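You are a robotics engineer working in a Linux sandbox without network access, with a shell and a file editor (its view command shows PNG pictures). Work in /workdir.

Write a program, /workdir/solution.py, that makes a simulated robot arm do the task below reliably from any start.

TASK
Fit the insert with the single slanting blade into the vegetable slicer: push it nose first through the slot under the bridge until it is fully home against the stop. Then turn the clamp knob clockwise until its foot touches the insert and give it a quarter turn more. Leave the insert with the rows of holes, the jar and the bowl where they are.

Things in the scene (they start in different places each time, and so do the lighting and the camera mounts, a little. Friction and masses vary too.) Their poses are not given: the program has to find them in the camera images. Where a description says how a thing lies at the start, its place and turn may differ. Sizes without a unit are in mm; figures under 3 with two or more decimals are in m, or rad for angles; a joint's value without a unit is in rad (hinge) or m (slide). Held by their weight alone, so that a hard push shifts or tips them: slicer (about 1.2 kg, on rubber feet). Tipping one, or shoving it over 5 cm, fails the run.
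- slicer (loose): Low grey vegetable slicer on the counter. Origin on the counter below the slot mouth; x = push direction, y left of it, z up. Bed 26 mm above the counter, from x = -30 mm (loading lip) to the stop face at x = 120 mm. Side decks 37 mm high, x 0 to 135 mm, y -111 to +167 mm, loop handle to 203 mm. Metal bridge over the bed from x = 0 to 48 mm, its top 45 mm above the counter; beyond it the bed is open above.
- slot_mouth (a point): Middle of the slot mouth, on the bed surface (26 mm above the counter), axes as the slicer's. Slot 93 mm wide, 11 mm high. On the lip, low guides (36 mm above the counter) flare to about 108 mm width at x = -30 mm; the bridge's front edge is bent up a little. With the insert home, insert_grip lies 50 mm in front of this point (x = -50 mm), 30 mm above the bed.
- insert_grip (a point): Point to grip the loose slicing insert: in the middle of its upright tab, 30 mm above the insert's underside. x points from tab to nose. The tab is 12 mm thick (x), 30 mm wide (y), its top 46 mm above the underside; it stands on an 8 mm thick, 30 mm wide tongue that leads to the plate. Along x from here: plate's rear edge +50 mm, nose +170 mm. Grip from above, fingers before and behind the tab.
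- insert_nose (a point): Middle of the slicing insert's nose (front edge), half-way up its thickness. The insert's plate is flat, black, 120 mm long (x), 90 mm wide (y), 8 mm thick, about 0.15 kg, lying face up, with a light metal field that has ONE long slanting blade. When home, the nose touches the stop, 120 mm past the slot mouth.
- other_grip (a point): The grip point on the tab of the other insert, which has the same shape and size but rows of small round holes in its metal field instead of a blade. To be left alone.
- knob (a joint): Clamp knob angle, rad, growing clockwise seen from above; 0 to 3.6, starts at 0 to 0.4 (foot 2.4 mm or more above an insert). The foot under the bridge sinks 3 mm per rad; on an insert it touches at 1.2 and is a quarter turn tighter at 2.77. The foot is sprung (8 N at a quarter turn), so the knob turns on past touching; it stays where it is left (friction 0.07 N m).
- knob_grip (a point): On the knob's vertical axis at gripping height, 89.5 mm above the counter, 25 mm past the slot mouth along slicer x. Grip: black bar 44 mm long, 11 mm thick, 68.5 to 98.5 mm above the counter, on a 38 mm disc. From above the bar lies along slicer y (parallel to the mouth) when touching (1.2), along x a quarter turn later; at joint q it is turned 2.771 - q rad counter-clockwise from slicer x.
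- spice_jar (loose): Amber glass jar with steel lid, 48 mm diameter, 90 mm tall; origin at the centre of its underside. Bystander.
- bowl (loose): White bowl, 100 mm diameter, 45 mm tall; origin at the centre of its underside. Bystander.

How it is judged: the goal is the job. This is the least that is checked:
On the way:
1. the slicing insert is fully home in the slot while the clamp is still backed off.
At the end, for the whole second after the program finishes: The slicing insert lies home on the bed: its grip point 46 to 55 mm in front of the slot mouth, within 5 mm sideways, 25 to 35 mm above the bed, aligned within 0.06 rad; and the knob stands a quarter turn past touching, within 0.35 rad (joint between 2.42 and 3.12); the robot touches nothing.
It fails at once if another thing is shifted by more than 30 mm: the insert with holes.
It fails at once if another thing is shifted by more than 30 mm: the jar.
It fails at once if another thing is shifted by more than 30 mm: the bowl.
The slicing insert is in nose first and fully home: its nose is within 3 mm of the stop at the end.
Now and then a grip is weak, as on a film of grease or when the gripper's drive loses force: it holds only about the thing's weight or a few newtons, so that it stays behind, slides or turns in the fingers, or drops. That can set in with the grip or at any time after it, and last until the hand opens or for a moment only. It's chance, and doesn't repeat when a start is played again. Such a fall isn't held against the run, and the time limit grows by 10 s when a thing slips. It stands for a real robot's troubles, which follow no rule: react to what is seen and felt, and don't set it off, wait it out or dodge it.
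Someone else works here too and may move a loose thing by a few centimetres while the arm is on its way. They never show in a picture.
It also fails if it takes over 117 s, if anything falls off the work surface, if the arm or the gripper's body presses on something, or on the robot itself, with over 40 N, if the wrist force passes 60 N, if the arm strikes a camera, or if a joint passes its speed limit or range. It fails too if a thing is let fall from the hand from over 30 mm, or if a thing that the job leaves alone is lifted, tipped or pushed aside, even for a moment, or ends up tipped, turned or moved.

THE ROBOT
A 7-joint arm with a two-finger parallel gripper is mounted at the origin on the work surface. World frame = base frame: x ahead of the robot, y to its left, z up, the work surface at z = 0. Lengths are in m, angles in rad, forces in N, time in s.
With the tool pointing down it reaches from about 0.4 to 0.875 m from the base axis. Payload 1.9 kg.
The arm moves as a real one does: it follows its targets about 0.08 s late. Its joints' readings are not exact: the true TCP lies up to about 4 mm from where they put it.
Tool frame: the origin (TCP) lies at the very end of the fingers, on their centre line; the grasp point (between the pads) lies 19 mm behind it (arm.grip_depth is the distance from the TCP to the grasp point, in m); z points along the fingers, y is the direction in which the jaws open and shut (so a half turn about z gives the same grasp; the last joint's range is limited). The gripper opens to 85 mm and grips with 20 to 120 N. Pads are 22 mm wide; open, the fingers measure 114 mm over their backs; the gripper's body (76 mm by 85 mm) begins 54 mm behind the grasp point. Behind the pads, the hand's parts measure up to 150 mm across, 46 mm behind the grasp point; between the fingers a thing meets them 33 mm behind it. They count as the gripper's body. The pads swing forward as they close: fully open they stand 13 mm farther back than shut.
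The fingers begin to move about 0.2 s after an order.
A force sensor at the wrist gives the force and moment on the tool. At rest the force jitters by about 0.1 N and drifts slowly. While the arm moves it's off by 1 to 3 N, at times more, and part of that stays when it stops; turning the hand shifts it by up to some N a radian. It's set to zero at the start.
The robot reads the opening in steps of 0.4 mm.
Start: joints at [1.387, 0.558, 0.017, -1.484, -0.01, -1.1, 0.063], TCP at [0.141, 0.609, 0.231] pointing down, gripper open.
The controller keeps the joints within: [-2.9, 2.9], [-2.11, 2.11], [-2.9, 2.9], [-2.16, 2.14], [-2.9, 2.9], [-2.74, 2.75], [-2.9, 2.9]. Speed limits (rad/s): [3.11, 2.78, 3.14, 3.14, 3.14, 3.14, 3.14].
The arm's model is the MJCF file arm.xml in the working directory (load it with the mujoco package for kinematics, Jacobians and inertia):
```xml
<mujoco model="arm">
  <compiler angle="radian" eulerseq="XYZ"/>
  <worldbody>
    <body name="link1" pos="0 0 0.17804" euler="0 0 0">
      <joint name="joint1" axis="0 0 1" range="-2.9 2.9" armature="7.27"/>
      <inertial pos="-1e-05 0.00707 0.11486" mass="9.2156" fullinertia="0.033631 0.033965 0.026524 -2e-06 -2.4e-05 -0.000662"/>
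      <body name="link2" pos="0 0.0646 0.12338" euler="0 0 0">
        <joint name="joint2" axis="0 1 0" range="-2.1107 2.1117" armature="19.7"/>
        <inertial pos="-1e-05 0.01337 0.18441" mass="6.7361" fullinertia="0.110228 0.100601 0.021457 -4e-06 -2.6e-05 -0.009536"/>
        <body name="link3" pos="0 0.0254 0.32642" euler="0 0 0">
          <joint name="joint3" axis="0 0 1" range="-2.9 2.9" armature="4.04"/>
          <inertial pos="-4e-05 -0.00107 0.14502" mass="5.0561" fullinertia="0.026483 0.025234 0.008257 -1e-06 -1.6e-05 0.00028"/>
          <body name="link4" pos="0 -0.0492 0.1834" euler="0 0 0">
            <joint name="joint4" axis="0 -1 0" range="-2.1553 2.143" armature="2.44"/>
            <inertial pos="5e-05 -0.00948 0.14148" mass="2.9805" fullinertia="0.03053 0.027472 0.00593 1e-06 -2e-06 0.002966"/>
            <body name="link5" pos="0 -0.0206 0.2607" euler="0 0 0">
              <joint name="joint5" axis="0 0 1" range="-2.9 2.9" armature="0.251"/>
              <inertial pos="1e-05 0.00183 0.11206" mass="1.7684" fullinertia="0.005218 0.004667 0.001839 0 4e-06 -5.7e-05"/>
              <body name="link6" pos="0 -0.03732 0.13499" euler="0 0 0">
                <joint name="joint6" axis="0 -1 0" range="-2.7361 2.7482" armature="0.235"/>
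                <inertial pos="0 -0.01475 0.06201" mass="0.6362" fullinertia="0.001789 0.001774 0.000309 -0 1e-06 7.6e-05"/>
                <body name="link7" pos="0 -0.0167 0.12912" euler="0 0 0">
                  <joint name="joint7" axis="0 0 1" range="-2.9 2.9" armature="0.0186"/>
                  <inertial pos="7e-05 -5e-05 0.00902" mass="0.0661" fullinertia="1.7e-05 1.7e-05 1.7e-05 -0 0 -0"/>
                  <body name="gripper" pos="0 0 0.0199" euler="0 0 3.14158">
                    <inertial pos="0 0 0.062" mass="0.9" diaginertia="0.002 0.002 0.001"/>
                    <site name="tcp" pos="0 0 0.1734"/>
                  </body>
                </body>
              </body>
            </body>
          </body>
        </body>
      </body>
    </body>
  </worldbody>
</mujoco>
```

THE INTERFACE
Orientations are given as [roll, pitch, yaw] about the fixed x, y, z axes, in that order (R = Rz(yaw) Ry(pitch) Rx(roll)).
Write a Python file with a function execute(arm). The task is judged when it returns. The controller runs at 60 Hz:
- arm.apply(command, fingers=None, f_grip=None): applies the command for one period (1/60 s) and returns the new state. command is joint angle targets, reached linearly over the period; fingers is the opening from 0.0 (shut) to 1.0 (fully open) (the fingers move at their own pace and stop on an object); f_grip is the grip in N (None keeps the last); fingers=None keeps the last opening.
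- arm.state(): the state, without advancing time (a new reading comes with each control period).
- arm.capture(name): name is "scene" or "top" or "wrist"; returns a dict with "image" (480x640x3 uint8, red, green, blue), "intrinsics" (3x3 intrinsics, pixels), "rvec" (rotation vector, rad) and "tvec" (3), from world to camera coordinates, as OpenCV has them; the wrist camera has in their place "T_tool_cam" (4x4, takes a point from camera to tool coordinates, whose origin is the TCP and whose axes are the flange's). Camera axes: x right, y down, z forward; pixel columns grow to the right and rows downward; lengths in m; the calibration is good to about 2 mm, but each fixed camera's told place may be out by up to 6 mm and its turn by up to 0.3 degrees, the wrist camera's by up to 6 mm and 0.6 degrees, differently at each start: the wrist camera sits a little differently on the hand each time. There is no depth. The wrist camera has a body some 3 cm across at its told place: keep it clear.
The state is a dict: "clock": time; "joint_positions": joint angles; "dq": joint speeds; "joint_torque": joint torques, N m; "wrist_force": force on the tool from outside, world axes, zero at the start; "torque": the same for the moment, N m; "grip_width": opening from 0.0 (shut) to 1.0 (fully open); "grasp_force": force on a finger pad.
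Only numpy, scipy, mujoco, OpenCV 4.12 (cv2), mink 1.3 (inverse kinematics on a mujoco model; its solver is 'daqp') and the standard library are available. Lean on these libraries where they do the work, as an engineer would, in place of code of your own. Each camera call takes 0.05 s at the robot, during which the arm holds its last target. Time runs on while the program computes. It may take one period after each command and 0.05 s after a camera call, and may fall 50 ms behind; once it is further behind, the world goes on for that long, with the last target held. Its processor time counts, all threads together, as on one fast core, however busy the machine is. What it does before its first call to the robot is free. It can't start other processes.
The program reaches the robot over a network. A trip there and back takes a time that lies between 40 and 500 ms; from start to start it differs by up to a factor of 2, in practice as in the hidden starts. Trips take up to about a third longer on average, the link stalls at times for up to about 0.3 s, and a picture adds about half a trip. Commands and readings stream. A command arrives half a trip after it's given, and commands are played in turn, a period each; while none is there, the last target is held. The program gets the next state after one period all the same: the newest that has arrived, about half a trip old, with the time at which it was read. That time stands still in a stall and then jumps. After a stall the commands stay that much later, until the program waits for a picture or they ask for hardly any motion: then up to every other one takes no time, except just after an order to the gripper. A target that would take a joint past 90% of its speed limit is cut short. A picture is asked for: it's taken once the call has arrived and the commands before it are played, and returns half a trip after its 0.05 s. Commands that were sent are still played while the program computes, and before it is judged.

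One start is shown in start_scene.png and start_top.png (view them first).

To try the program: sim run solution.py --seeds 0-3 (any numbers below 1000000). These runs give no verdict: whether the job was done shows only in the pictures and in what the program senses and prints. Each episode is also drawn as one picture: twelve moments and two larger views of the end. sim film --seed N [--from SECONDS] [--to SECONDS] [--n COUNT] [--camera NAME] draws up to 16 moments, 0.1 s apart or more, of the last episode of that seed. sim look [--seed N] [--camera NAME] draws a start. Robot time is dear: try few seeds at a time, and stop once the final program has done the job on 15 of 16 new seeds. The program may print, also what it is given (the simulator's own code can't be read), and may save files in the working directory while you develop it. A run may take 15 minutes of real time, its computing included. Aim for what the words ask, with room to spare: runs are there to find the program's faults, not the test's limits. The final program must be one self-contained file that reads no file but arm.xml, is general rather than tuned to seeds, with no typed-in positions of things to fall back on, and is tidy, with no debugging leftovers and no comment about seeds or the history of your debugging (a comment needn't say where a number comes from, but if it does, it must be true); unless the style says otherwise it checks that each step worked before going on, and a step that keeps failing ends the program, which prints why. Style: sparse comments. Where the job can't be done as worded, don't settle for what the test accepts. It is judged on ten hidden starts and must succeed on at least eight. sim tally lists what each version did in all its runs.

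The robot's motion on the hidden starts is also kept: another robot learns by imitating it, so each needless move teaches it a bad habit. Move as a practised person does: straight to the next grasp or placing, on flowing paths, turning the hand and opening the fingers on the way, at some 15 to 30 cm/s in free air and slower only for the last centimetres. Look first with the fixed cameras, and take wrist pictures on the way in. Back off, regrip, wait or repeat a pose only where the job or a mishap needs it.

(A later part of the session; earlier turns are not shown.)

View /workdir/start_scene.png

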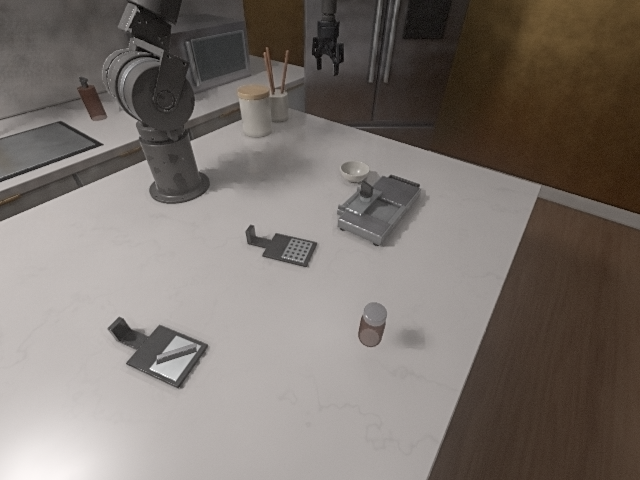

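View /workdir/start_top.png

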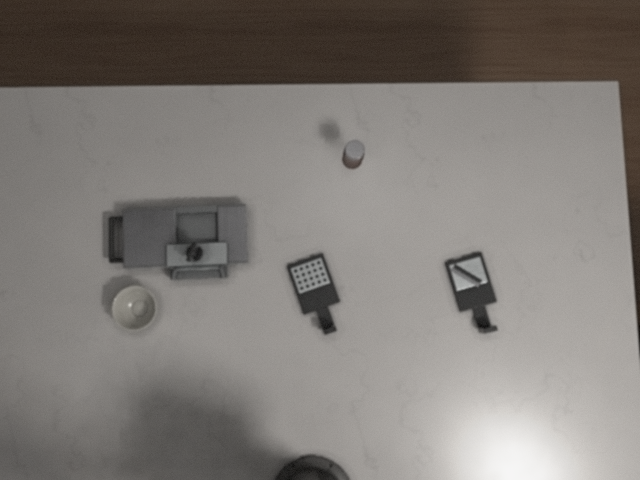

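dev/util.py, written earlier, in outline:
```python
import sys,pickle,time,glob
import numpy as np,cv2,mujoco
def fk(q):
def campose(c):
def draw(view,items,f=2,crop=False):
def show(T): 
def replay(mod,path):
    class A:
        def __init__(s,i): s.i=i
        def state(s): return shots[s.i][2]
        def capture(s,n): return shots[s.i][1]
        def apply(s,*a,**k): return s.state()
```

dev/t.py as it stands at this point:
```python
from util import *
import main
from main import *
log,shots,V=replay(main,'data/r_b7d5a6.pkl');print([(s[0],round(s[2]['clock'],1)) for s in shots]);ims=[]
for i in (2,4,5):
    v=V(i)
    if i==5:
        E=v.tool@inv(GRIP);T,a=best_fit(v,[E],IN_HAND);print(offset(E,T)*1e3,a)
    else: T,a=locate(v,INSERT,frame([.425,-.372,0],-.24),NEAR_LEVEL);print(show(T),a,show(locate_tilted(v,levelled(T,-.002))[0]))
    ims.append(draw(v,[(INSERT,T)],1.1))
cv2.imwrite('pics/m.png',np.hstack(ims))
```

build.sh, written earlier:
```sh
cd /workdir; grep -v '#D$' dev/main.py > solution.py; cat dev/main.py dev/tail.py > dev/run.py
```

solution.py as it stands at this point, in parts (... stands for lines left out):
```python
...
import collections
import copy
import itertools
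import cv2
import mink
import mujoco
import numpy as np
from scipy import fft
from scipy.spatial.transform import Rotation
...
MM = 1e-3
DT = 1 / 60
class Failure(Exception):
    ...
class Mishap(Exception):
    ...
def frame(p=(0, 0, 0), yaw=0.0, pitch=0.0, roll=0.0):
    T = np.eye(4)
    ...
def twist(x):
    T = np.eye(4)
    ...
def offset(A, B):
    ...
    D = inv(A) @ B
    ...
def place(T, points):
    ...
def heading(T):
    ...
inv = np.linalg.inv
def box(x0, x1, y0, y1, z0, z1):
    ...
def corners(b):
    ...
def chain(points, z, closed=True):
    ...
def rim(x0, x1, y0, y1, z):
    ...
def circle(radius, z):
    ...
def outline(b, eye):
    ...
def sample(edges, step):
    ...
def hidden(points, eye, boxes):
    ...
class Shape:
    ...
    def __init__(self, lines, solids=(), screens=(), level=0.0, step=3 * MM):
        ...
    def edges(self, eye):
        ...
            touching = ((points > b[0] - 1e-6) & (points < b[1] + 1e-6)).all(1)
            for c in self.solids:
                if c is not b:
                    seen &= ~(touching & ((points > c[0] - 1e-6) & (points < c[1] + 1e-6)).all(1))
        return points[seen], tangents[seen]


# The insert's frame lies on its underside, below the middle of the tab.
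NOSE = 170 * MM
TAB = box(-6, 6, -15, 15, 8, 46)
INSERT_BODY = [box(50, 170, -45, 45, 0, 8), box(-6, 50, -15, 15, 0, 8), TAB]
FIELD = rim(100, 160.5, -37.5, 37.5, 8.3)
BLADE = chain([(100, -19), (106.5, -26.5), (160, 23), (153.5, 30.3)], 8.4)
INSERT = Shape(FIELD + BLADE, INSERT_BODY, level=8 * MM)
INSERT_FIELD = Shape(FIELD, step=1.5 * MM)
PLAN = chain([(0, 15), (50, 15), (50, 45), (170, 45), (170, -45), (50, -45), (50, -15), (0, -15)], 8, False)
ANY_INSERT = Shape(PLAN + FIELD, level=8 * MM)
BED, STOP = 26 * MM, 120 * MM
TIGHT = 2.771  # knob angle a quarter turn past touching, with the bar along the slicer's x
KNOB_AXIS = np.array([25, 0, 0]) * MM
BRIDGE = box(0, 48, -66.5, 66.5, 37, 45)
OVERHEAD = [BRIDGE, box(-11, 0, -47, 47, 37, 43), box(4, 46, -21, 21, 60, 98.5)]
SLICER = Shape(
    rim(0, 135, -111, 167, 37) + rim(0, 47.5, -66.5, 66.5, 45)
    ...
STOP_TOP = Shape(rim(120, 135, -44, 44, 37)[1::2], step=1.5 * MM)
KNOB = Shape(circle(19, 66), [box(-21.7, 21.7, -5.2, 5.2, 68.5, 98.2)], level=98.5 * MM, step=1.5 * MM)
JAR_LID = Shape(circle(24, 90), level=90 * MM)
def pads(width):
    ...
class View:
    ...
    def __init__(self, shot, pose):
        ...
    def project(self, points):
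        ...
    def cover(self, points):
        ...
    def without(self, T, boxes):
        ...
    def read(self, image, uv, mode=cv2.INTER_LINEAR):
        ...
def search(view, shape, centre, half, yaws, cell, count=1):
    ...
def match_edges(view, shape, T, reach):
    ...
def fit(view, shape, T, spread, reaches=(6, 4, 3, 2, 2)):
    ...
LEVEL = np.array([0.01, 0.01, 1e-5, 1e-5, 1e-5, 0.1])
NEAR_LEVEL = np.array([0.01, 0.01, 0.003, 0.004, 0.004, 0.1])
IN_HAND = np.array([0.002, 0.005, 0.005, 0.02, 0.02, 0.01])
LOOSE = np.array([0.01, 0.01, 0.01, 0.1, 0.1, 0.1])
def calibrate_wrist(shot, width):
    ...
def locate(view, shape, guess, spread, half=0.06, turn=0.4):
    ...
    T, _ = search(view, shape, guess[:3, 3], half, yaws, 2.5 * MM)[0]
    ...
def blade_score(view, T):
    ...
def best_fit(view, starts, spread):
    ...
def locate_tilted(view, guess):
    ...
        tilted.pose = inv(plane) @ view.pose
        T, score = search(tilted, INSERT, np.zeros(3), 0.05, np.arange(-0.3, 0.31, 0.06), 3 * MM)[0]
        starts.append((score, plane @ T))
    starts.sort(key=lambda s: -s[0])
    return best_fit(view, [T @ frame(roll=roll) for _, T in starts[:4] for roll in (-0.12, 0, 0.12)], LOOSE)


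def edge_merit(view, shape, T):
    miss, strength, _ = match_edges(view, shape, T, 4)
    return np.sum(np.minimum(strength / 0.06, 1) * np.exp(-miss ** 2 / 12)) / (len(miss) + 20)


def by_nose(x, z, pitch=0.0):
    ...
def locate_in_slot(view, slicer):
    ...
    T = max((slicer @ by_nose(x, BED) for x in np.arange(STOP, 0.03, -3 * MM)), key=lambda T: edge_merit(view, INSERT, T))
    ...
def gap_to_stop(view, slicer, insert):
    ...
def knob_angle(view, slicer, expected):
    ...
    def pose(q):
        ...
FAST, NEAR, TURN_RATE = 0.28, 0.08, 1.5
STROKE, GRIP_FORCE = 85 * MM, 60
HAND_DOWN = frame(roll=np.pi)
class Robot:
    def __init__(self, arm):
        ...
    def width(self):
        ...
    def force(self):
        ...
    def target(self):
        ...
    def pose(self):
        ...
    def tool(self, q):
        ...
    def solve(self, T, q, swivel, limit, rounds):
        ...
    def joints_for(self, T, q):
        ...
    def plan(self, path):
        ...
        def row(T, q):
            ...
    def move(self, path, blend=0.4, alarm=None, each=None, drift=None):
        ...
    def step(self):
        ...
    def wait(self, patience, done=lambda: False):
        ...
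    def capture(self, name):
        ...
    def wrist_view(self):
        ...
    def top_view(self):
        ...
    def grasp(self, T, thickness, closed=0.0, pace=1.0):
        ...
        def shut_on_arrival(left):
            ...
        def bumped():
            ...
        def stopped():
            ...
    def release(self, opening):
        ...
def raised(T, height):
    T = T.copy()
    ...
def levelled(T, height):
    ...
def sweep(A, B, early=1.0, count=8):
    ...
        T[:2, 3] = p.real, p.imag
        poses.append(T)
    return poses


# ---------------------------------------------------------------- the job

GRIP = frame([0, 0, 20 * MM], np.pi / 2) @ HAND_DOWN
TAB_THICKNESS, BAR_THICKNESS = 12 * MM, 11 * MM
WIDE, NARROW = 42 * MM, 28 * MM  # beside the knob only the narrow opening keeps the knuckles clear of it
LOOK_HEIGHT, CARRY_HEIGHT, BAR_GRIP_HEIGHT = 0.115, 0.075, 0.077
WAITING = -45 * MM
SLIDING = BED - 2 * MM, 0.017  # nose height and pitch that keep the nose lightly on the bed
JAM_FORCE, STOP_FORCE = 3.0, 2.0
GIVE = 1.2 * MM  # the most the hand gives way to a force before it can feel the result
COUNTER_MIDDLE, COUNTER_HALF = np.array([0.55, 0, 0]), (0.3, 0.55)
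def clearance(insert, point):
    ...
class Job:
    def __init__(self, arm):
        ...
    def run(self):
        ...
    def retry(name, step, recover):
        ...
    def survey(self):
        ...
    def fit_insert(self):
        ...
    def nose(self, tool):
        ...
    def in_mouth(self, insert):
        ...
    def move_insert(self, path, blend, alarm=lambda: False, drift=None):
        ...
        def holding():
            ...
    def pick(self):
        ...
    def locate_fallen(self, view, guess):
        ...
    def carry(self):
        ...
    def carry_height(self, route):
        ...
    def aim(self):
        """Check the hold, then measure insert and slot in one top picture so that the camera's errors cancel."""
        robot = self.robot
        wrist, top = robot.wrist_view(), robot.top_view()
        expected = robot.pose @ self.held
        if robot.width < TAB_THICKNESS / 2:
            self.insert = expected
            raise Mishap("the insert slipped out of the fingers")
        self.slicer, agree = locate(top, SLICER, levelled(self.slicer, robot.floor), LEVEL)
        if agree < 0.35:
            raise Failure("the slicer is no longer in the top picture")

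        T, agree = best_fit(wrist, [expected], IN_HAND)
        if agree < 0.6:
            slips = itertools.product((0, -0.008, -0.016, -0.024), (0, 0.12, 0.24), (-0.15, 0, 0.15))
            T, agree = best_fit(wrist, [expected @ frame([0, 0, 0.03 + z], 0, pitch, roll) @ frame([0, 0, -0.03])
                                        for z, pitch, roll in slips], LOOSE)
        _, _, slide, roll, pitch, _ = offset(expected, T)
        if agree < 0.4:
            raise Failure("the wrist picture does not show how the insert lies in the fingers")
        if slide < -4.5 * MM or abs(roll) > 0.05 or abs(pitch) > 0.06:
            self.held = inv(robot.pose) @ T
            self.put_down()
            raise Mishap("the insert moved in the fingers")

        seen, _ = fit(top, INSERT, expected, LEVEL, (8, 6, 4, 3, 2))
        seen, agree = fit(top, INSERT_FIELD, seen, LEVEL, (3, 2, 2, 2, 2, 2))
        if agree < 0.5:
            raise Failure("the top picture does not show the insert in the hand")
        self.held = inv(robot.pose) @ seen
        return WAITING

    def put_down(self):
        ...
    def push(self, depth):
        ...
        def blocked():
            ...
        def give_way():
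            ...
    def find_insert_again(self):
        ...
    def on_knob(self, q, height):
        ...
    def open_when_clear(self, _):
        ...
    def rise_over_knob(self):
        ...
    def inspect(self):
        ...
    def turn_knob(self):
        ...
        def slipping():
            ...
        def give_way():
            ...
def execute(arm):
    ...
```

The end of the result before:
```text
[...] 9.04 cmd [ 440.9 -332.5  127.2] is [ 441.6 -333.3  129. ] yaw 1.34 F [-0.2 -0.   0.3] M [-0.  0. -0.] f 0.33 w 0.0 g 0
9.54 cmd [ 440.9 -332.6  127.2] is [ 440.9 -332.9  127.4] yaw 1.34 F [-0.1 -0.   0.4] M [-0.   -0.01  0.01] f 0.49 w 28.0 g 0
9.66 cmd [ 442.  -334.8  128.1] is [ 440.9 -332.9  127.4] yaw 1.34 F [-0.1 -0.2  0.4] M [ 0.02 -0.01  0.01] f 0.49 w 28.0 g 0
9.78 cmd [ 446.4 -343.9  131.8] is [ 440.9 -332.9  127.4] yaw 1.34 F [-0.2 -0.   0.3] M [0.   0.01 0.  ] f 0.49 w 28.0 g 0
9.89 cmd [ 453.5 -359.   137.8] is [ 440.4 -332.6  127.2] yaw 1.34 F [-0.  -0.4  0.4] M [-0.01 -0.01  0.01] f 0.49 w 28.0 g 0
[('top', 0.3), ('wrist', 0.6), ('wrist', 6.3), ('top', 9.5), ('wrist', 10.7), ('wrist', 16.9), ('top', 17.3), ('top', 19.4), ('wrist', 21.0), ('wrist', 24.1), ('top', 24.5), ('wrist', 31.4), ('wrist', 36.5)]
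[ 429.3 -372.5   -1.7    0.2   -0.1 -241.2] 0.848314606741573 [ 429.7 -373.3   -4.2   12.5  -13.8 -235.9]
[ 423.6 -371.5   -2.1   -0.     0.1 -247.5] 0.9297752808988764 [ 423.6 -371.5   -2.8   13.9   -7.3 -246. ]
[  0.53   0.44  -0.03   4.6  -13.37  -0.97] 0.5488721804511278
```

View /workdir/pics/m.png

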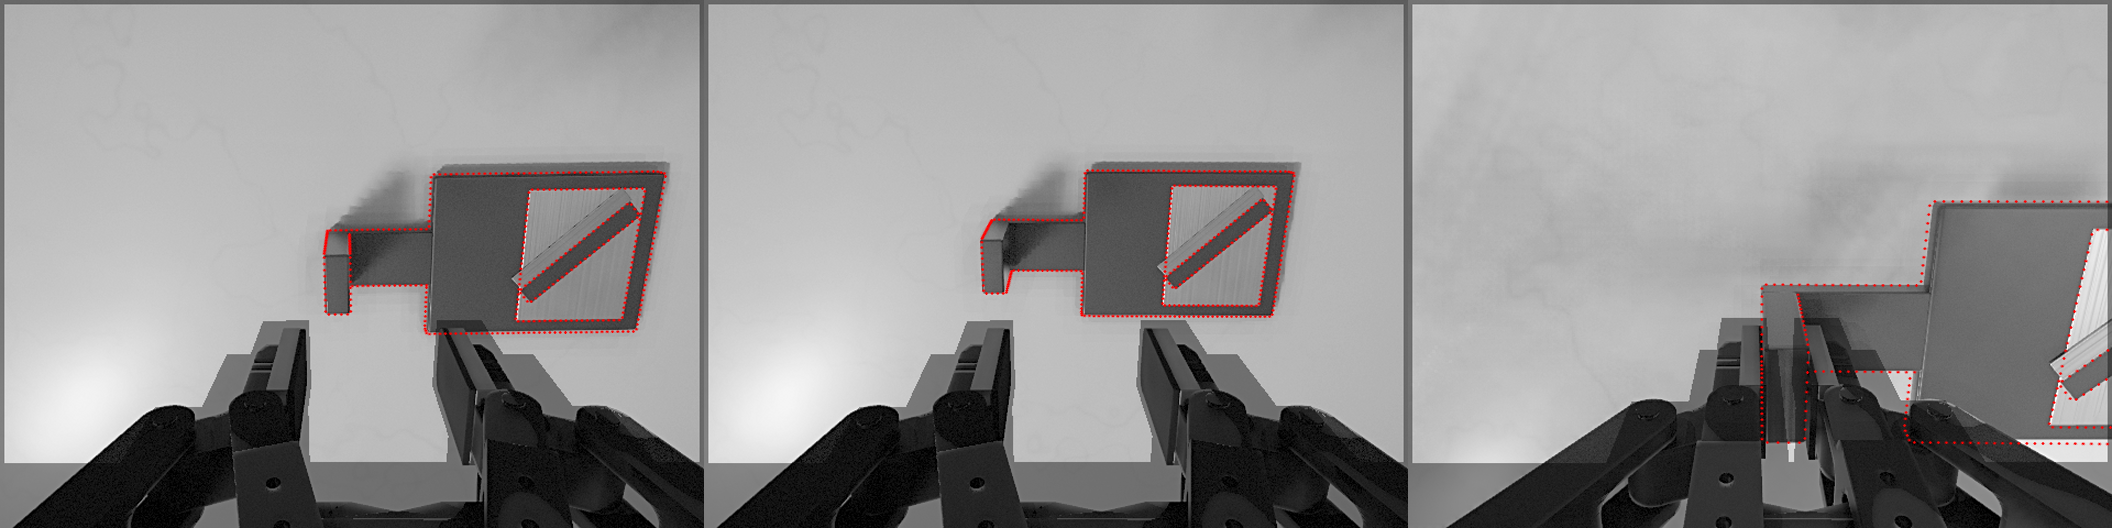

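```bash
cd /workdir; cat > dev/t.py <<'E'
from util import *
import main
from main import *
D=[]
for f in sorted(glob.glob('data/r_*')+glob.glob('data/f?_*')):
    log,shots,V=replay(main,f)
    for i in range(3,len(shots)-1):
        s=shots[i]
        if s[0]=='wrist' and shots[i+1][0]=='top' and abs(s[2]['grip_width']*85-11.1)<.2 and abs(s[2]['grasp_force']-58.3)<1:
            seg=log[shots[i-1][3]:s[3]];k=next(j for j,l in enumerate(seg) if l[2]['grasp_force']>55) if any(l[2]['grasp_force']>55 for l in seg) else None
            if k is None or k<20 or shots[i-1][0]!='wrist': continue
            D.append((f,V(i-1),V(i),fk(seg[k+4][2]['joint_positions'])))
print(len(D))
def ev(b,e,fld=(100,160.5,37.5)):
    body=[box(50+e,170-e,-45+e,45-e,b,8-b),box(-6+e,50+e,-15+e,15-e,b,8-b),box(-6+e,6-e,-15+e,15-e,8-b,46-b)]
    main.INSERT=sh=Shape(rim(fld[0],fld[1],-fld[2],fld[2],8.3)+BLADE,body,level=.008);R=[]
    for f,v0,v1,P in D:
        T,a=fit(v0,sh,levelled(P@inv(GRIP),-.002),NEAR_LEVEL,(10,6,4,3,2,2));h=inv(GRIP);h[[0,2],3]=(inv(P)@T)[[0,2],3];E=v1.tool@h
        U,c=best_fit(v1,[E],IN_HAND);R.append(np.r_[T[2,3]*1e3,a,offset(E,U)*1e3,c])
    R=np.array(R);print(b,e,fld,'\n  mean',R.mean(0),'\n  sd  ',R.std(0),'min agree %.2f min z %.1f'%(R[:,-1].min(),R[:,4].min()))
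for b,e in ((0,0),(.7,0),(1.2,0),(.5,.3),(1,.3)): ev(b,e)
ev(1,0,(100.5,160.5,37.5));ev(1,0,(101,161,37.5));ev(1,0,(100.5,160.5,37.2))
E
python dev/t.py
```

```text
19
0 0 (100, 160.5, 37.5) 
  mean [-2.8   0.85  1.81 -1.47 -0.26  2.47 -5.44 -0.88  0.73] 
  sd   [1.65 0.12 0.86 1.02 1.76 3.58 7.46 1.57 0.13] min agree 0.28 min z -4.0
0.7 0 (100, 160.5, 37.5) 
  mean [-2.4   0.88  1.58 -0.97  0.16  3.95 -7.22 -0.13  0.78] 
  sd   [1.72 0.13 0.59 0.82 2.52 4.44 6.61 3.57 0.09] min agree 0.43 min z -2.7
1.2 0 (100, 160.5, 37.5) 
  mean [-1.81  0.89  1.12 -0.64  0.21  4.65 -7.14  0.01  0.78] 
  sd   [1.67 0.13 0.56 0.76 2.4  4.   4.67 3.87 0.1 ] min agree 0.47 min z -2.7
0.5 0.3 (100, 160.5, 37.5) 
  mean [-1.42  0.92  1.29 -0.74 -0.39  3.37 -7.12 -0.39  0.78] 
  sd   [1.61 0.14 0.39 0.99 2.38 3.21 6.35 3.48 0.1 ] min agree 0.43 min z -3.0
1 0.3 (100, 160.5, 37.5) 
  mean [-0.95  0.93  0.81 -0.29 -0.32  2.99 -8.19 -0.45  0.79] 
  sd   [1.59 0.14 0.39 1.03 2.44 2.58 5.02 4.03 0.09] min agree 0.46 min z -3.0
1 0 (100.5, 160.5, 37.5) 
  mean [-1.66  0.89  1.34 -1.07 -0.55  2.51 -3.17 -1.58  0.75] 
  sd   [1.69 0.14 0.79 0.81 2.4  3.99 5.73 3.86 0.08] min agree 0.48 min z -3.0
1 0 (101, 161, 37.5) 
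  mean [-1.82  0.86  0.97 -1.28 -0.48  1.68 -2.61 -2.66  0.76] 
  sd   [2.13 0.11 0.94 1.   1.63 4.56 5.2  4.42 0.07] min agree 0.51 min z -2.7
1 0 (100.5, 160.5, 37.2) 
  mean [-1.46  0.9   1.2  -1.12 -0.73  1.8  -5.29 -1.98  0.73] 
  sd   [1.85 0.13 0.87 0.8  2.3  4.9  3.14 4.21 0.08] min agree 0.46 min z -2.9
```

```bash
cd /workdir; python - <<'E'
s=open('dev/main.py').read()
def rep(a,b):
    global s
    assert s.count(a)==1,a
    s=s.replace(a,b)
def cut(a,b,new):
    global s
    i=s.index(a);j=s.index(b,i);s=s[:i]+new+s[j:]
cut("# The insert's frame lies","FIELD = ",'''# The insert's frame lies on its underside, below the middle of the tab. Its boxes are drawn in for the rounded edges.
NOSE = 170 * MM
INSERT_BODY = [box(50.3, 169.7, -44.7, 44.7, 1, 7), box(-5.7, 50.3, -14.7, 14.7, 1, 7), box(-5.7, 5.7, -14.7, 14.7, 7, 45)]
''')
rep("20 * MM], np.pi / 2)","19.5 * MM], np.pi / 2)")
cut("        T, agree = best_fit(wrist, [expected]","        _, _, slide","        T, agree = locate_in_hand(wrist, expected)\n")
rep("def edge_merit",'''def locate_in_hand(view, expected):
    T, agree = best_fit(view, [expected], IN_HAND)
    if agree < 0.6:
        slips = itertools.product((0, -0.008, -0.016, -0.024), (0, 0.12, 0.24), (-0.15, 0, 0.15))
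        starts = [expected @ frame([0, 0, 0.03 + z], 0, pitch, roll) @ frame([0, 0, -0.03]) for z, pitch, roll in slips]
        slipped, better = best_fit(view, starts, LOOSE)
        if better > agree + 0.15:
            return slipped, better
    return T, agree


def edge_merit''')
open('dev/main.py','w').write(s)
E
sh dev/build.sh; sed -n '/^def calibrate_wrist/,$p' solution.py
```

```bash
cd /workdir; sim run dev/run.py --seeds 21,23,27,28 | grep -vE "calib|survey|  knob |closed|drawn"
```

```text
def calibrate_wrist(shot, width):
    """The wrist camera's true place on the hand, from the outline of the pads."""
    told = np.array(shot["T_tool_cam"])
    view, lines = View(shot, np.eye(4)), []
    for side, pad in zip((1, -1), pads(width)):
        y, tip = np.abs(pad[:, 1]).min() / MM, pad[1, 2] / MM
        ends = [[(11, y + 1.5, tip - 3.8), (11, y + 6, tip - 3.8)], [(7, y, tip), (-7, y, tip)],
                [(-10.9, y, tip - 5), (-10.9, y, tip - 26)], [(11, y + 6.5, tip - 5), (11, y + 6.5, tip - 34)]]
        lines += list(np.array(ends) * [MM, side * MM, MM])
    shape = Shape([place(inv(told), e) for e in lines], step=0.7 * MM)
    spread = np.r_[[4 * MM] * 3, [0.005] * 3]
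    starts = [frame([x, y, 0]) for x in (-3 * MM, 3 * MM) for y in (-3 * MM, 3 * MM)]
    T, agree = max((fit(view, shape, T, spread, (12, 8, 4, 2)) for T in starts), key=lambda f: f[1])
    return told @ inv(T), agree


def locate(view, shape, guess, spread, half=0.06, turn=0.4):
    """Find a thing that may have been moved a little from guess."""
    yaws = heading(guess) + np.arange(-turn, turn + 0.01, 0.04)
    T, _ = search(view, shape, guess[:3, 3], half, yaws, 2.5 * MM)[0]
    pixel = np.linalg.norm(view.pose[:3, 3] - T[:3, 3]) / view.K[0, 0]
    return fit(view, shape, T, spread, (round(2 + 3 * MM / pixel), round(2 + MM / pixel), 3, 2, 2))


def blade_score(view, T):
    """How much of the contrast inside the metal field runs along the blade: near 1 for it, near 0 for holes."""
    xs, ys = np.meshgrid(np.arange(106, 155), np.arange(-31, 32))
    uv = view.project(place(T, np.dstack([xs, ys, 0 * xs + 8]) * MM))
    patch = cv2.GaussianBlur(view.read(view.grey, uv), (0, 0), 1.5)
    free = cv2.erode(view.read(view.free, uv, cv2.INTER_NEAREST), np.ones((9, 9)))
    g = free * (cv2.Sobel(patch, -1, 1, 0) + 1j * cv2.Sobel(patch, -1, 0, 1)) ** 2
    dx, dy, _ = BLADE[1][1] - BLADE[1][0]
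    return -(g.sum() * np.exp(-2j * np.arctan2(dy, dx))).real / (np.abs(g).sum() + 1e-9)


def best_fit(view, starts, spread):
    return max((fit(view, INSERT, T, spread, (16, 12, 8, 5, 3, 2, 2)) for T in starts), key=lambda f: f[1])


def locate_tilted(view, guess):
    """Find the insert when either end of it may rest on something."""
    starts, tilted = [], copy.copy(view)
    for tail, nose in itertools.product((0, 12 * MM, 26 * MM, 40 * MM), repeat=2):
        plane = guess @ frame([0, 0, tail], pitch=np.arcsin((tail - nose) / NOSE))
        tilted.pose = inv(plane) @ view.pose
        T, score = search(tilted, INSERT, np.zeros(3), 0.05, np.arange(-0.3, 0.31, 0.06), 3 * MM)[0]
        starts.append((score, plane @ T))
    starts.sort(key=lambda s: -s[0])
    return best_fit(view, [T @ frame(roll=roll) for _, T in starts[:4] for roll in (-0.12, 0, 0.12)], LOOSE)


def locate_in_hand(view, expected):
    T, agree = best_fit(view, [expected], IN_HAND)
    if agree < 0.6:
        slips = itertools.product((0, -0.008, -0.016, -0.024), (0, 0.12, 0.24), (-0.15, 0, 0.15))
        starts = [expected @ frame([0, 0, 0.03 + z], 0, pitch, roll) @ frame([0, 0, -0.03]) for z, pitch, roll in slips]
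        slipped, better = best_fit(view, starts, LOOSE)
        if better > agree + 0.15:
            return slipped, better
    return T, agree


def edge_merit(view, shape, T):
    miss, strength, _ = match_edges(view, shape, T, 4)
    return np.sum(np.minimum(strength / 0.06, 1) * np.exp(-miss ** 2 / 12)) / (len(miss) + 20)


def by_nose(x, z, pitch=0.0):
    """The insert's pose in the slicer's frame with the lower edge of its nose at x and z."""
    return frame([x, 0, z], pitch=pitch) @ frame([-NOSE, 0, 0])


def locate_in_slot(view, slicer):
    view = view.without(slicer, OVERHEAD)
    T = max((slicer @ by_nose(x, BED) for x in np.arange(STOP, 0.03, -3 * MM)), key=lambda T: edge_merit(view, INSERT, T))
    return fit(view, INSERT, T, LEVEL, (6, 4, 3, 2, 2))


def gap_to_stop(view, slicer, insert):
    """Measured between the metal field and the stop's top, which lie close together and at nearly one height."""
    view = view.without(slicer, OVERHEAD)
    face, _ = fit(view, INSERT_FIELD, insert, LEVEL, (4, 3, 2))
    stop, _ = fit(view, STOP_TOP, slicer, LEVEL * [1, 1e-3, 1, 1, 1, 1e-3], (3, 2))
    return STOP - place(inv(stop) @ face, [NOSE, 0, 0])[0]


def knob_angle(view, slicer, expected):
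    """The knob's joint value; the bar looks the same every half turn, so the one nearest to expected."""
    def pose(q):
        return slicer @ frame(KNOB_AXIS, TIGHT - q)

    q = max(expected + np.arange(-1.5, 1.55, 0.1), key=lambda q: edge_merit(view, KNOB, pose(q)))
    T, agree = fit(view, KNOB, pose(q), LEVEL * [0.1, 0.1, 1, 1, 1, 1], (6, 4, 3, 2))
    return q - offset(pose(q), T)[5], agree


# ---------------------------------------------------------------- motion

FAST, NEAR, TURN_RATE = 0.28, 0.08, 1.5
STROKE, GRIP_FORCE = 85 * MM, 60
HAND_DOWN = frame(roll=np.pi)


class Robot:
    def __init__(self, arm):
        self.model = mujoco.MjModel.from_xml_path("arm.xml")
        self.data, self.config = mujoco.MjData(self.model), mink.Configuration(self.model)
        self.reach = mink.FrameTask("tcp", "site", 1.0, 0.3)
        self.posture = mink.PostureTask(self.model, [0, 0, 1e-3, 0, 0, 0, 0])
        self.planning_limit = mink.ConfigurationLimit(self.model, 1.0, 0.06)
        self.running_limit = mink.ConfigurationLimit(self.model, 1.0, 0.02)
        self.arm, self.state = arm, arm.state()
        self.q = np.array(self.state["joint_positions"])
        self.opening = STROKE
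        self.mount, self.lag = None, 0.3
        self.floor = 0.0  # the counter's height according to the joint readings

    @property
    def width(self):
        return self.state["grip_width"] * STROKE

    @property
    def force(self):
        return np.array(self.state["wrist_force"])

    @property
    def target(self):
        return self.tool(self.q)

    @property
    def pose(self):
        return self.tool(self.state["joint_positions"])

    def tool(self, q):
        self.data.qpos[:] = q
        mujoco.mj_kinematics(self.model, self.data)
        T = np.eye(4)
        T[:3, :3], T[:3, 3] = self.data.site("tcp").xmat.reshape(3, 3), self.data.site("tcp").xpos
        return T

    def solve(self, T, q, swivel, limit, rounds):
        self.config.update(q)
        self.reach.set_target(mink.SE3.from_matrix(T))
        self.posture.set_target(np.full(7, swivel))
        for _ in range(rounds):
            dq = mink.solve_ik(self.config, [self.reach, self.posture], 1.0, "daqp", 1e-8, limits=[limit])
            self.config.integrate_inplace(dq * min(1, 0.3 / (np.abs(dq).max() + 1e-9)), 1.0)
            if np.abs(dq).max() < 2e-3:
                break
        return self.config.q.copy()

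    def joints_for(self, T, q):
        """Joints for a tool pose, swivelling the elbow only as far as the limits demand; None if out of reach."""
        q = self.solve(T, q, 0.0, self.planning_limit, 20)
        return q if np.abs(offset(T, self.tool(q))).max() < 2 * MM else None

    def plan(self, path):
        """Times and rows of x, y, z, roll, pitch, yaw and elbow swivel for a path of (tool pose, speed) pairs."""
        def row(T, q):
            return np.r_[T[:3, 3], Rotation.from_matrix((T @ HAND_DOWN)[:3, :3]).as_euler("xyz"), q[2]]

        q, times, rows = self.q, [0.0], [row(self.target, self.q)]
        for T, speed in path:
            before, q = q, self.joints_for(T, q)
            if q is None:
                raise Failure(f"the hand cannot reach {T[:3, 3].round(3)} at the turn it needs")
            rows.append(row(T, q))
            rows[-1][5] = np.unwrap([rows[-2][5], rows[-1][5]])[1]
            change = rows[-1] - rows[-2]
            times.append(times[-1] + max(np.linalg.norm(change[:3]) / speed, np.abs(change[3:6]).max() / TURN_RATE,
                                         np.abs(q - before).max() / 1.8, 1e-3))
        return np.array(times), np.array(rows)

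    def move(self, path, blend=0.4, alarm=None, each=None, drift=None):
        """Follow a path with rounded corners. Brakes and returns False on alarm().
        each() is told the time left; drift() gives a velocity that is laid over the path."""
        times, rows = self.plan(path)
        window = np.hanning(int(blend / DT) + 2)
        clock = np.arange(-len(window), times[-1] / DT + len(window)) * DT
        track = np.array([np.convolve(np.interp(clock, times, c), window / window.sum(), "valid") for c in rows.T]).T
        at, rate, alarmed, shift = 2.0, 1.0, False, np.zeros(3)
        while at < len(track) - 1 and rate > 0:
            at = min(at + rate, len(track) - 1)
            i = min(int(at), len(track) - 2)
            x, y, z, roll, pitch, yaw, swivel = track[i] + (at - i) * (track[i + 1] - track[i])
            if drift:
                shift += drift() * DT
            T = frame(shift + [x, y, z], yaw, pitch, roll) @ HAND_DOWN
            self.q = self.solve(T, self.q, swivel, self.running_limit, 2)
            if each and not alarmed:
                each((len(track) - at) * DT)
            self.step()
            alarmed = alarmed or bool(alarm and alarm())
            rate -= alarmed * DT / 0.15
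        return not alarmed

    def step(self):
        self.state = self.arm.apply(self.q, fingers=self.opening / STROKE, f_grip=GRIP_FORCE)

    def wait(self, patience, done=lambda: False):
        for _ in range(round(patience / DT)):
            if done():
                return True
            self.step()
        return False

    def capture(self, name):
        shot = self.arm.capture(name)
        before, self.state = self.state, self.arm.state()
        self.lag = (self.lag + np.clip(self.state["clock"] - before["clock"], 0.15, 0.8)) / 2
        return shot

    def wrist_view(self):
        self.wait(0.08)
        view = View(self.capture("wrist"), self.pose @ self.mount)
        y, tip = self.width / MM / 2, pads(self.width / MM)[0][1, 2] / MM
        for part in (box(-11.5, 11.5, y - 1, y + 13, tip - 40, tip), box(-18, 18, y - 3, y + 16, -70, tip - 33),
                     box(-8, 8, y, y + 32, -70, tip - 40), box(-18, 18, 0, 70, -90, -72)):
            for side in (1, -1):
                view.cover(place(self.pose, corners(part) * [1, side, 1]))
        return view

    def top_view(self):
        shot = self.capture("top")
        view = View(shot, frame([0, 0, self.floor]) @ inv(twist(np.r_[np.ravel(shot["tvec"]), np.ravel(shot["rvec"])])))
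        y = self.width / MM / 2 + 15
        view.cover(place(self.pose, np.r_[corners(box(-40, 40, -68, 68, -170, -70)), corners(box(-14, 14, -y, y, -70, 0))]))
        joints, disc = self.data.xpos[1:], np.array([a for a, _ in circle(60, 0)])
        for a, b in zip(joints, joints[1:]):
            view.cover(np.r_[a + disc, b + disc])
        return view

    def grasp(self, T, thickness, closed=0.0, pace=1.0):
        """Come down along the fingers onto T and shut them to closed; tells whether they end at that thickness."""
        rest, widths = self.force[2], []

        def shut_on_arrival(left):
            if left < 0.25:
                self.opening = closed

        def bumped():
            return self.opening > closed and self.force[2] - rest > 10

        def stopped():
            widths.append((self.state["clock"], self.width))
            earlier = [w for t, w in widths if t < self.state["clock"] - 0.07]
            pressing = self.state["grasp_force"] > 2 or self.width < thickness + 2 * MM
            return pressing and earlier and abs(earlier[-1] - self.width) < 0.3 * MM

        path = [(T @ frame([0, 0, -0.045]), 0.18), (T @ frame([0, 0, -0.015]), 0.13 * pace), (T, NEAR * pace)]
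        if not self.move(path, 0.3, bumped, shut_on_arrival):
            return False
        self.wait(3.0, stopped)
        return abs(self.width - thickness) < 3 * MM

    def release(self, opening):
        self.opening, clear = opening, min(self.width + 4 * MM, opening - 2 * MM)
        if not self.wait(3.0, lambda: self.width > clear and self.state["grasp_force"] < 1):
            raise Failure("the fingers do not open")


def raised(T, height):
    T = T.copy()
    T[2, 3] = max(T[2, 3], height)
    return T


def levelled(T, height):
    return frame([T[0, 3], T[1, 3], height], heading(T))


def sweep(A, B, early=1.0, count=8):
    """Poses on an arc about the base from A to B; with early > 1 the radius changes sooner."""
    a, b = complex(*A[:2, 3]), complex(*B[:2, 3])
    poses = []
    for u in np.arange(1, count + 1) / count:
        T = A @ twist(offset(A, B) * u)
        p = (abs(b) + (abs(a) - abs(b)) * (1 - u) ** early) * np.exp(1j * (np.angle(a) + np.angle(b / a) * u))
        T[:2, 3] = p.real, p.imag
        poses.append(T)
    return poses


# ---------------------------------------------------------------- the job

GRIP = frame([0, 0, 19.5 * MM], np.pi / 2) @ HAND_DOWN
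TAB_THICKNESS, BAR_THICKNESS = 12 * MM, 11 * MM
WIDE, NARROW = 42 * MM, 28 * MM  # beside the knob only the narrow opening keeps the knuckles clear of it
LOOK_HEIGHT, CARRY_HEIGHT, BAR_GRIP_HEIGHT = 0.115, 0.075, 0.077
WAITING = -45 * MM
SLIDING = BED - 2 * MM, 0.017  # nose height and pitch that keep the nose lightly on the bed
JAM_FORCE, STOP_FORCE = 3.0, 2.0
GIVE = 1.2 * MM  # the most the hand gives way to a force before it can feel the result
COUNTER_MIDDLE, COUNTER_HALF = np.array([0.55, 0, 0]), (0.3, 0.55)


def clearance(insert, point):
    """Distance in plan from a point to the rectangle around the insert."""
    x, y, _ = place(inv(insert), point)
    return np.hypot(max(-x, x - NOSE, 0), max(abs(y) - 45 * MM, 0))


class Job:
    def __init__(self, arm):
        self.robot = Robot(arm)
        self.slicer = self.insert = self.other = self.jar = None
        self.held = None  # the insert's pose in the tool frame
        self.knob = 0.2
        self.first_place, self.unseen = None, False

    def run(self):
        self.survey()
        self.retry("fitting the insert", self.fit_insert, self.find_insert_again)
        self.retry("turning the knob", self.turn_knob, lambda: None)

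    @staticmethod
    def retry(name, step, recover):
        for attempt in range(6):
            try:
                if attempt:
                    recover()
                return step()
            except Mishap as mishap:
                print(f"{name}: {mishap}")
        raise Failure(f"{name} kept failing")

    def survey(self):
        robot = self.robot
        top = robot.top_view()
        robot.mount, agree = calibrate_wrist(robot.capture("wrist"), STROKE / MM)
        if agree < 0.6:
            raise Failure("the wrist camera does not show the finger pads")
        T, _ = search(top, SLICER, COUNTER_MIDDLE, COUNTER_HALF, np.arange(-1.5, 1.55, 0.06), 5 * MM)[0]
        self.slicer, agree = fit(top, SLICER, T, LEVEL, (3, 2, 2))
        found = search(top, ANY_INSERT, COUNTER_MIDDLE, COUNTER_HALF, np.arange(-1.6, 1.65, 0.1), 5 * MM, 2)
        self.other, self.insert = sorted((fit(top, INSERT, T, LEVEL, (3, 2, 2))[0] for T, _ in found),
                                         key=lambda T: blade_score(top, T))
        self.jar = search(top, JAR_LID, COUNTER_MIDDLE, COUNTER_HALF, [0], 3 * MM)[0][0][:3, 3]
        if agree < 0.4 or blade_score(top, self.insert) < 0.5:
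            raise Failure("the slicer or the insert with the blade is not in the top picture")

    def fit_insert(self):
        self.pick()
        depth = self.nose(self.robot.target)[0] if self.in_mouth(self.insert) else WAITING
        for _ in range(3):
            if depth < 15 * MM:
                self.carry()
                depth = self.aim()
            if self.push(depth):
                break
            print("the insert jammed; drawing it back")
            depth = WAITING
        else:
            raise Failure("the insert keeps jamming in the slot")
        self.robot.release(NARROW)
        self.rise_over_knob()
        if not self.inspect():
            raise Mishap("the insert is not home")

    def nose(self, tool):
        return place(inv(self.slicer) @ tool @ self.held, [NOSE, 0, 0])

    def in_mouth(self, insert):
        x, y, z = place(inv(self.slicer) @ insert, [NOSE, 0, 0])
        return x > -30 * MM and abs(y) < 15 * MM and abs(z - BED) < 8 * MM

    def move_insert(self, path, blend, alarm=lambda: False, drift=None):
        robot = self.robot

        def holding():
            if robot.width > TAB_THICKNESS - 3 * MM:
                self.insert = robot.pose @ self.held
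                return True
            return False

        hand = [(T @ inv(self.held), speed) for T, speed in path]
        done = robot.move(hand, blend, lambda: not holding() or alarm(), drift=drift)
        if not holding():
            raise Mishap("the insert slipped out of the fingers")
        return done

    def pick(self):
        robot, first = self.robot, self.first_place is None
        guess = levelled(self.insert, robot.floor)
        above = raised(guess @ frame([0.015 if first else 0.04, 0, 0]) @ GRIP, LOOK_HEIGHT if first else 0.145)
        if robot.target[2, 3] > 0.1:
            robot.opening, rise = WIDE, []
        else:
            rise = [raised(robot.target, 0.1)]
        route = rise + sweep(([robot.target] + rise)[-1], above)
        robot.move([(T, FAST) for T in route], 0.6, each=self.open_when_clear)

        view = robot.wrist_view()
        T, agree = locate(view, INSERT, guess, NEAR_LEVEL) if first else self.locate_fallen(view, guess)
        self.unseen = agree < 0.5 or not (self.in_mouth(T) or blade_score(view, T) > 0.4)
        if self.unseen:
            raise Mishap("the insert with the blade is not below the hand")
        self.insert = T
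        if first:
            self.first_place = T
            robot.floor = self.slicer[2, 3] = T[2, 3]
        if self.in_mouth(T) and place(inv(self.slicer), T[:3, 3])[0] > -0.08:
            robot.opening = NARROW
        if not robot.grasp(T @ GRIP, TAB_THICKNESS, pace=0.4 if self.in_mouth(T) else 1.0):
            raise Mishap("the fingers missed the tab")
        # The pads square the tab up and centre it between them.
        self.held = inv(GRIP)
        self.held[[0, 2], 3] = (inv(robot.pose) @ T)[[0, 2], 3]

    def locate_fallen(self, view, guess):
        """After a mishap the insert may lie flat, lean on something or be part of the way into the slot."""
        flat = []
        if clearance(guess, self.slicer[:3, 3]) < 0.03:
            slicer, agree = locate(view, SLICER, self.slicer, NEAR_LEVEL, 0.03, 0.12)
            if agree > 0.6:
                self.slicer = slicer
                flat.append(locate_in_slot(view, slicer))
            view = view.without(self.slicer, OVERHEAD)
        flat.append(locate(view, INSERT, guess, NEAR_LEVEL))
        T, agree = locate_tilted(view, guess)
        return max(flat + [(T, agree - 0.1)], key=lambda f: f[1])

    def carry(self):
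        """Bring the insert to wait in front of the slot, nose down a little if the arm is short of room."""
        start = self.robot.target @ self.held
        lean = np.clip((0.41 - np.hypot(*(self.slicer @ by_nose(WAITING, 0))[:2, 3])) / 0.4, 0, 0.12)
        waiting = self.slicer @ by_nose(WAITING, 0.052, lean)
        if self.in_mouth(start):
            depth = self.nose(self.robot.target)[0]
            out = [(self.slicer @ by_nose(x, *SLIDING), NEAR) for x in np.linspace(depth, min(depth, -0.02), 4)]
            self.move_insert(out + [(waiting, NEAR)], 0.3)
            return
        x, y, z = self.nose(self.robot.target)
        clear = []
        if -0.036 < x < 0.02 and abs(y) < 0.1 and z < 0.015:  # under the lip: draw it out before lifting
            start = frame(self.slicer[:3, :3] @ [-0.042 - x, 0, 2 * MM]) @ start
            clear = [(start, NEAR)]
        if np.linalg.norm((start - waiting)[:2, 3]) < 0.04:
            route = [raised(start, 0.042)]
        else:
            route = sweep(start, waiting, 2.5, 10)
            height = self.carry_height(route)
            route = [raised(start, height - 0.02)] + [raised(T, height) for T in route[:-1]]
            if height > CARRY_HEIGHT:
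                route.append(raised(waiting, height - 0.02))
        self.move_insert(clear + [(T, FAST) for T in route + [waiting]], 0.5)

    def carry_height(self, route):
        tall = (self.jar, 0.024, 0.09), (place(self.slicer, KNOB_AXIS), 0.022, 0.099)
        near = [top for point, radius, top in tall if min(clearance(T, point) for T in route) < radius + 0.025]
        return max([CARRY_HEIGHT] + [top + 0.02 for top in near])

    def aim(self):
        """Check the hold, then measure insert and slot in one top picture so that the camera's errors cancel."""
        robot = self.robot
        wrist, top = robot.wrist_view(), robot.top_view()
        expected = robot.pose @ self.held
        if robot.width < TAB_THICKNESS / 2:
            self.insert = expected
            raise Mishap("the insert slipped out of the fingers")
        self.slicer, agree = locate(top, SLICER, levelled(self.slicer, robot.floor), LEVEL)
        if agree < 0.35:
            raise Failure("the slicer is no longer in the top picture")

        T, agree = locate_in_hand(wrist, expected)
        _, _, slide, roll, pitch, _ = offset(expected, T)
        if agree < 0.4:
            raise Failure("the wrist picture does not show how the insert lies in the fingers")
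        if slide < -4.5 * MM or abs(roll) > 0.05 or abs(pitch) > 0.06:
            self.held = inv(robot.pose) @ T
            self.put_down()
            raise Mishap("the insert moved in the fingers")

        seen, _ = fit(top, INSERT, expected, LEVEL, (8, 6, 4, 3, 2))
        seen, agree = fit(top, INSERT_FIELD, seen, LEVEL, (3, 2, 2, 2, 2, 2))
        if agree < 0.5:
            raise Failure("the top picture does not show the insert in the hand")
        self.held = inv(robot.pose) @ seen
        return WAITING

    def put_down(self):
        robot = self.robot
        start = robot.target @ self.held
        spot = self.slicer @ by_nose(WAITING - 0.005, 0)
        taken = min(clearance(spot, p) for p in place(self.other, sample(PLAN, 0.01)[0])) < 0.02
        if taken or robot.joints_for(spot @ GRIP, robot.q) is None:
            spot = self.first_place
            route = sweep(start, spot, 0.4)
            route = [raised(T, self.carry_height(route)) for T in route]
        else:
            route = []
        self.move_insert([(T, FAST) for T in route] + [(raised(spot, robot.floor + 0.03), 0.15),
                                                       (raised(spot, robot.floor + 0.003), 0.06)], 0.3)

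    def push(self, depth):
        """Slide the insert in from the given depth until the stop is felt; False if it jams before."""
        robot, axes = self.robot, self.slicer[:3, :3]
        rest, width, least, reached = robot.force, robot.width, np.inf, depth
        loads = collections.deque([np.zeros(3)], 4)

        def blocked():
            nonlocal least, reached
            loads.append((robot.force - rest) @ axes)
            along, side, up = np.mean(loads, 0)
            reached = self.nose(robot.pose)[0]
            if reached > STOP - 6 * MM:
                least = min(least, -along)
            friction = 0.3 * (abs(side) + max(up, 0))
            return -along > min(JAM_FORCE + friction, least + STOP_FORCE) or robot.width > width + 2.5 * MM

        def give_way():
            # Lifting the bridge would take the weight off the slicer's feet, so the bed is the side to lean on.
            _, side, up = np.mean(loads, 0)
            landed = reached > -18 * MM
            rise = np.interp(up, [-1.2, 0.5, 5, 11], [-float(landed), 0, 0, 1])
            return axes @ [0, np.interp(side, [-3.5, -1, 1, 3.5], [-1, 0, 0, 1]), rise] * GIVE / robot.lag

        # Forces arrive late, so each speed is set by how far the slicer may be shoved before the arm can stop.
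        entering, sliding, creeping = np.array([16, 28, 2]) * MM / (robot.lag + 0.1)
        marks = [(-0.016, 0.06), (0.015, entering)] + [(x, sliding) for x in np.linspace(0.035, STOP - 0.009, 4)]
        marks = [m for m in marks + [(STOP - 0.0025, 0.03)] if m[0] > depth] + [(STOP + 0.006, creeping)]
        path = [(by_nose(depth, *SLIDING), 0.04) if depth > 0 else (by_nose(-0.024, BED + 0.012, 0.02), 0.1)]
        path += [(by_nose(x, *SLIDING), speed) for x, speed in marks]
        if self.move_insert([(self.slicer @ T, speed) for T, speed in path], 0.25, blocked, give_way):
            robot.wait(robot.lag, blocked)
        return reached > STOP - 6 * MM

    def find_insert_again(self):
        robot = self.robot
        robot.release(max(NARROW, robot.width + 6 * MM))
        if self.unseen:
            aside = raised(frame(yaw=0.5) @ robot.target, 0.2)
            robot.move([(T, FAST) for T in sweep(robot.target, aside)], 0.6)
        elif self.in_mouth(self.insert):
            return
        top = robot.top_view()
        yaws = heading(self.insert) + np.arange(-1.2, 1.25, 0.08)
        for T, _ in search(top, ANY_INSERT, self.insert[:3, 3], 0.2, yaws, 4 * MM, 3):
            T, agree = fit(top, INSERT, raised(T, robot.floor), LEVEL, (3, 2, 2))
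            if agree > 0.55 and blade_score(top, T) > 0.65:
                self.insert = T
                return

    def on_knob(self, q, height):
        return self.slicer @ frame(KNOB_AXIS + [0, 0, height], TIGHT - q) @ HAND_DOWN

    def open_when_clear(self, _):
        if self.robot.target[2, 3] > 0.085:
            self.robot.opening = max(WIDE, self.robot.opening)

    def rise_over_knob(self):
        path = [(raised(self.robot.target, LOOK_HEIGHT), 0.18), (self.on_knob(self.knob, 0.14), FAST)]
        self.robot.move(path, 0.4, each=self.open_when_clear)

    def inspect(self):
        """From above the knob: update the slicer's pose and the knob's angle, and tell whether the insert is home."""
        view = self.robot.wrist_view()
        self.slicer, slicer_agrees = locate(view, SLICER, self.slicer, NEAR_LEVEL)
        self.knob, knob_agrees = knob_angle(view, self.slicer, self.knob)
        T, agree = locate_in_slot(view, self.slicer)
        if slicer_agrees < 0.45 or knob_agrees < 0.45:
            raise Failure("the slicer and its knob are not below the hand")
        if agree < 0.5:
            return False
        self.insert = T
        return gap_to_stop(view, self.slicer, T) < 2 * MM

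    def turn_knob(self):
        robot = self.robot
        rest_up, rest_moment = robot.force[2], np.array(robot.state["torque"])

        def slipping():
            if abs(robot.width - BAR_THICKNESS) > 4 * MM:
                return True
            self.knob += heading(inv(self.on_knob(self.knob, 0)) @ robot.pose)
            return False

        def give_way():
            # Side loads are read from the moment, which drifts far less than the force as the hand turns.
            mx, my, _ = robot.state["torque"] - rest_moment
            side = np.interp([-my, mx], [-1.5, -0.3, 0.3, 1.5], [-1, 0, 0, 1])
            return np.r_[side, np.interp(robot.force[2] - rest_up, [8, 20], [0, 0.5])] * GIVE / robot.lag

        # The bar is turned between the pads without squeezing, which would press the slicer down and wedge it.
        if robot.grasp(self.on_knob(self.knob, BAR_GRIP_HEIGHT), BAR_THICKNESS, closed=BAR_THICKNESS + 0.5 * MM):
            path = [(self.on_knob(q, BAR_GRIP_HEIGHT), FAST) for q in np.linspace(self.knob, TIGHT, 7)[1:]]
            if robot.move(path, 0.4, slipping, drift=give_way):
                self.knob = TIGHT
        robot.release(max(WIDE, robot.width + 10 * MM))
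        self.rise_over_knob()
        if not self.inspect():
            raise Failure("the insert is no longer home")
        if abs(self.knob - TIGHT) > 0.15:
            raise Mishap(f"the knob stands at {self.knob:.2f} rad")


def execute(arm):
    try:
        Job(arm).run()
        print("done: the insert is home and clamped")
    except Failure as failure:
        print(f"stopped: {failure}")
```

```text
seed 21: ran (22.83 s, 0.62 s of it while the program computed)
  peaks (forces smoothed over 0.04 s; joint_speed as a share of its limit): {'wrist_N': 14.2, 'joint_speed': 0.47}
  printed:
    insert [ 517.2  -78.8   -1.4    0.9    0.2 -424.5] 0.9300291545189504 0.9329546257249455 moved [-1.15 -6.45 -1.44  0.92  0.17 26.51]
    carry over []
    slicer [679.2  77.4  -0.   -0.    0.   -9.1] 0.75 9.0833
    in hand [ 0.13 -0.37  1.58  6.29  0.92  0.55] 0.7272727272727273
    top [  4.15   3.11   0.     0.    -0.   -14.38] 1.0
    pushed 118.69474063424485 [-3.15  0.06  5.26] 1.0125138383123196 nose [118.98   0.48  23.78] 13.5417
    inspect [676.7  75.1  -4.5  -0.3   2.6   3.4] 0.9251497005988024 insert [-1.68 -0.56  0.   -0.   -0.    4.82] 0.7741935483870968 knob 0.2507240753919575
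    gap 0.23422394998867668
    inspect [677.6  75.   -1.4   0.    0.1   4.6] 0.8618925831202046 insert [-0.69  0.7  -0.   -0.    0.   -0.74] 0.9492753623188406 knob 2.7252194270148666
    gap 0.8546101514362858
    done: the insert is home and clamped
    log 45ecd0
seed 23: ran (29.88 s, 0.76 s of it while the program computed)
  peaks (forces smoothed over 0.04 s; joint_speed as a share of its limit): {'wrist_N': 15.74, 'joint_speed': 0.48}; upsets: ['slice_insert was moved 27 mm at 4.5 s']
  printed:
    insert [ 537.7 -257.4   -2.1    0.6   -0.4  158.6] 0.9393939393939394 0.9440913486266755 moved [27.4  17.78 -2.06  0.65 -0.37 31.09]
    carry over []
    fitting the insert: the insert slipped out of the fingers
    again [ 529.5 -263.3    0.    -0.    -0.   140.7] 0.40586963 0.9888268156424581 0.9605087467392049
    fallen [(array([ 536.2, -258.2,   -0.1,    0.5,   -0.7,  154.5]), np.float64(0.9631728045325779)), (array([ 536.2, -258.7,   -2.1,    7.8,  -15.1,  157.9]), np.float64(0.9801699716713881))]
    insert [ 536.2 -258.2   -0.1    0.5   -0.7  154.5] 0.9631728045325779 0.9449391585011466 moved [ 7.33  4.13  1.94  0.53 -0.68 13.83]
    carry over []
    slicer [637.9 121.9  -0.   -0.    0.   -2.6] 0.8368298368298368 15.875
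    in hand [ 1.39 -0.01  0.29 -1.41 -5.16 -2.29] 0.7014925373134329
    top [ -0.29  -5.39   0.     0.    -0.   -21.31] 0.9833333333333333
    pushed 119.37050841579463 [-3.84  0.92  6.04] 1.602517293517071 nose [119.36   0.09  24.31] 20.5917
    inspect [639.9 130.   -4.2  -1.3   2.9  15. ] 0.8772455089820359 insert [-1.24 -0.89 -0.    0.    0.    0.3 ] 0.7922705314009661 knob 0.2497925122739313
    gap 0.05513256664591015
    inspect [638.9 132.2  -0.8   0.7  -0.8  15.1] 0.8307692307692308 insert [-0.52 -1.39 -0.    0.    0.   -1.38] 0.8868613138686131 knob 2.726065292994272
    gap 0.543428239672239
    done: the insert is home and clamped
    log ab06d8
seed 27: ran (6.95 s, 0.3 s of it while the program computed)
  peaks (forces smoothed over 0.04 s; joint_speed as a share of its limit): {'wrist_N': 1.11, 'joint_speed': 0.22}; upsets: ['slice_insert was moved 32 mm at 4.1 s']
  printed:
    insert [ 344.3 -205.1   -0.6    0.2    0.   186.3] 0.9124293785310734 0.9567122990515959 moved [-24.16  26.78  -0.6    0.18   0.05  18.62]
    stopped: the hand cannot reach [ 0.34 -0.2   0.02] at the turn it needs
    log 2046a7
seed 28: ran (22.14 s, 0.62 s of it while the program computed)
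  peaks (forces smoothed over 0.04 s; joint_speed as a share of its limit): {'wrist_N': 16.08, 'joint_speed': 0.48}
  printed:
    insert [ 450.4 -261.    -0.8    0.6   -0.3  704.5] 0.9853801169590644 0.9551111782803196 moved [ 1.4  -4.21 -0.79  0.59 -0.29  8.48]
    carry over []
    slicer [602.5 129.5  -0.   -0.    0.  -29.5] 0.8717948717948718 9.7667
    in hand [ 0.83 -2.98 -0.39  8.78 -8.34 -0.43] 0.8424657534246576
    top [ -3.69  -0.61   0.     0.    -0.   -10.57] 0.9666666666666667
    pushed 119.2125495884947 [-3.28  0.34  5.49] 0.9819954581040322 nose [119.37   0.41  24.07] 13.425
    inspect [607.2 129.   -3.4  -0.5   3.9 -21.1] 0.8312101910828026 insert [-1.23  0.39  0.    0.    0.   -0.55] 0.8232044198895028 knob 0.13562442065165697
    gap 0.11151758014382729
    inspect [608.5 129.1  -1.1  -1.2  -1.3 -22.7] 0.7544757033248082 insert [-0.63  0.54 -0.    0.    0.    3.88] 0.9456521739130435 knob 2.7188168411262654
    gap 0.8512560376495448
    done: the insert is home and clamped
    log fc1d8d
4 run
```

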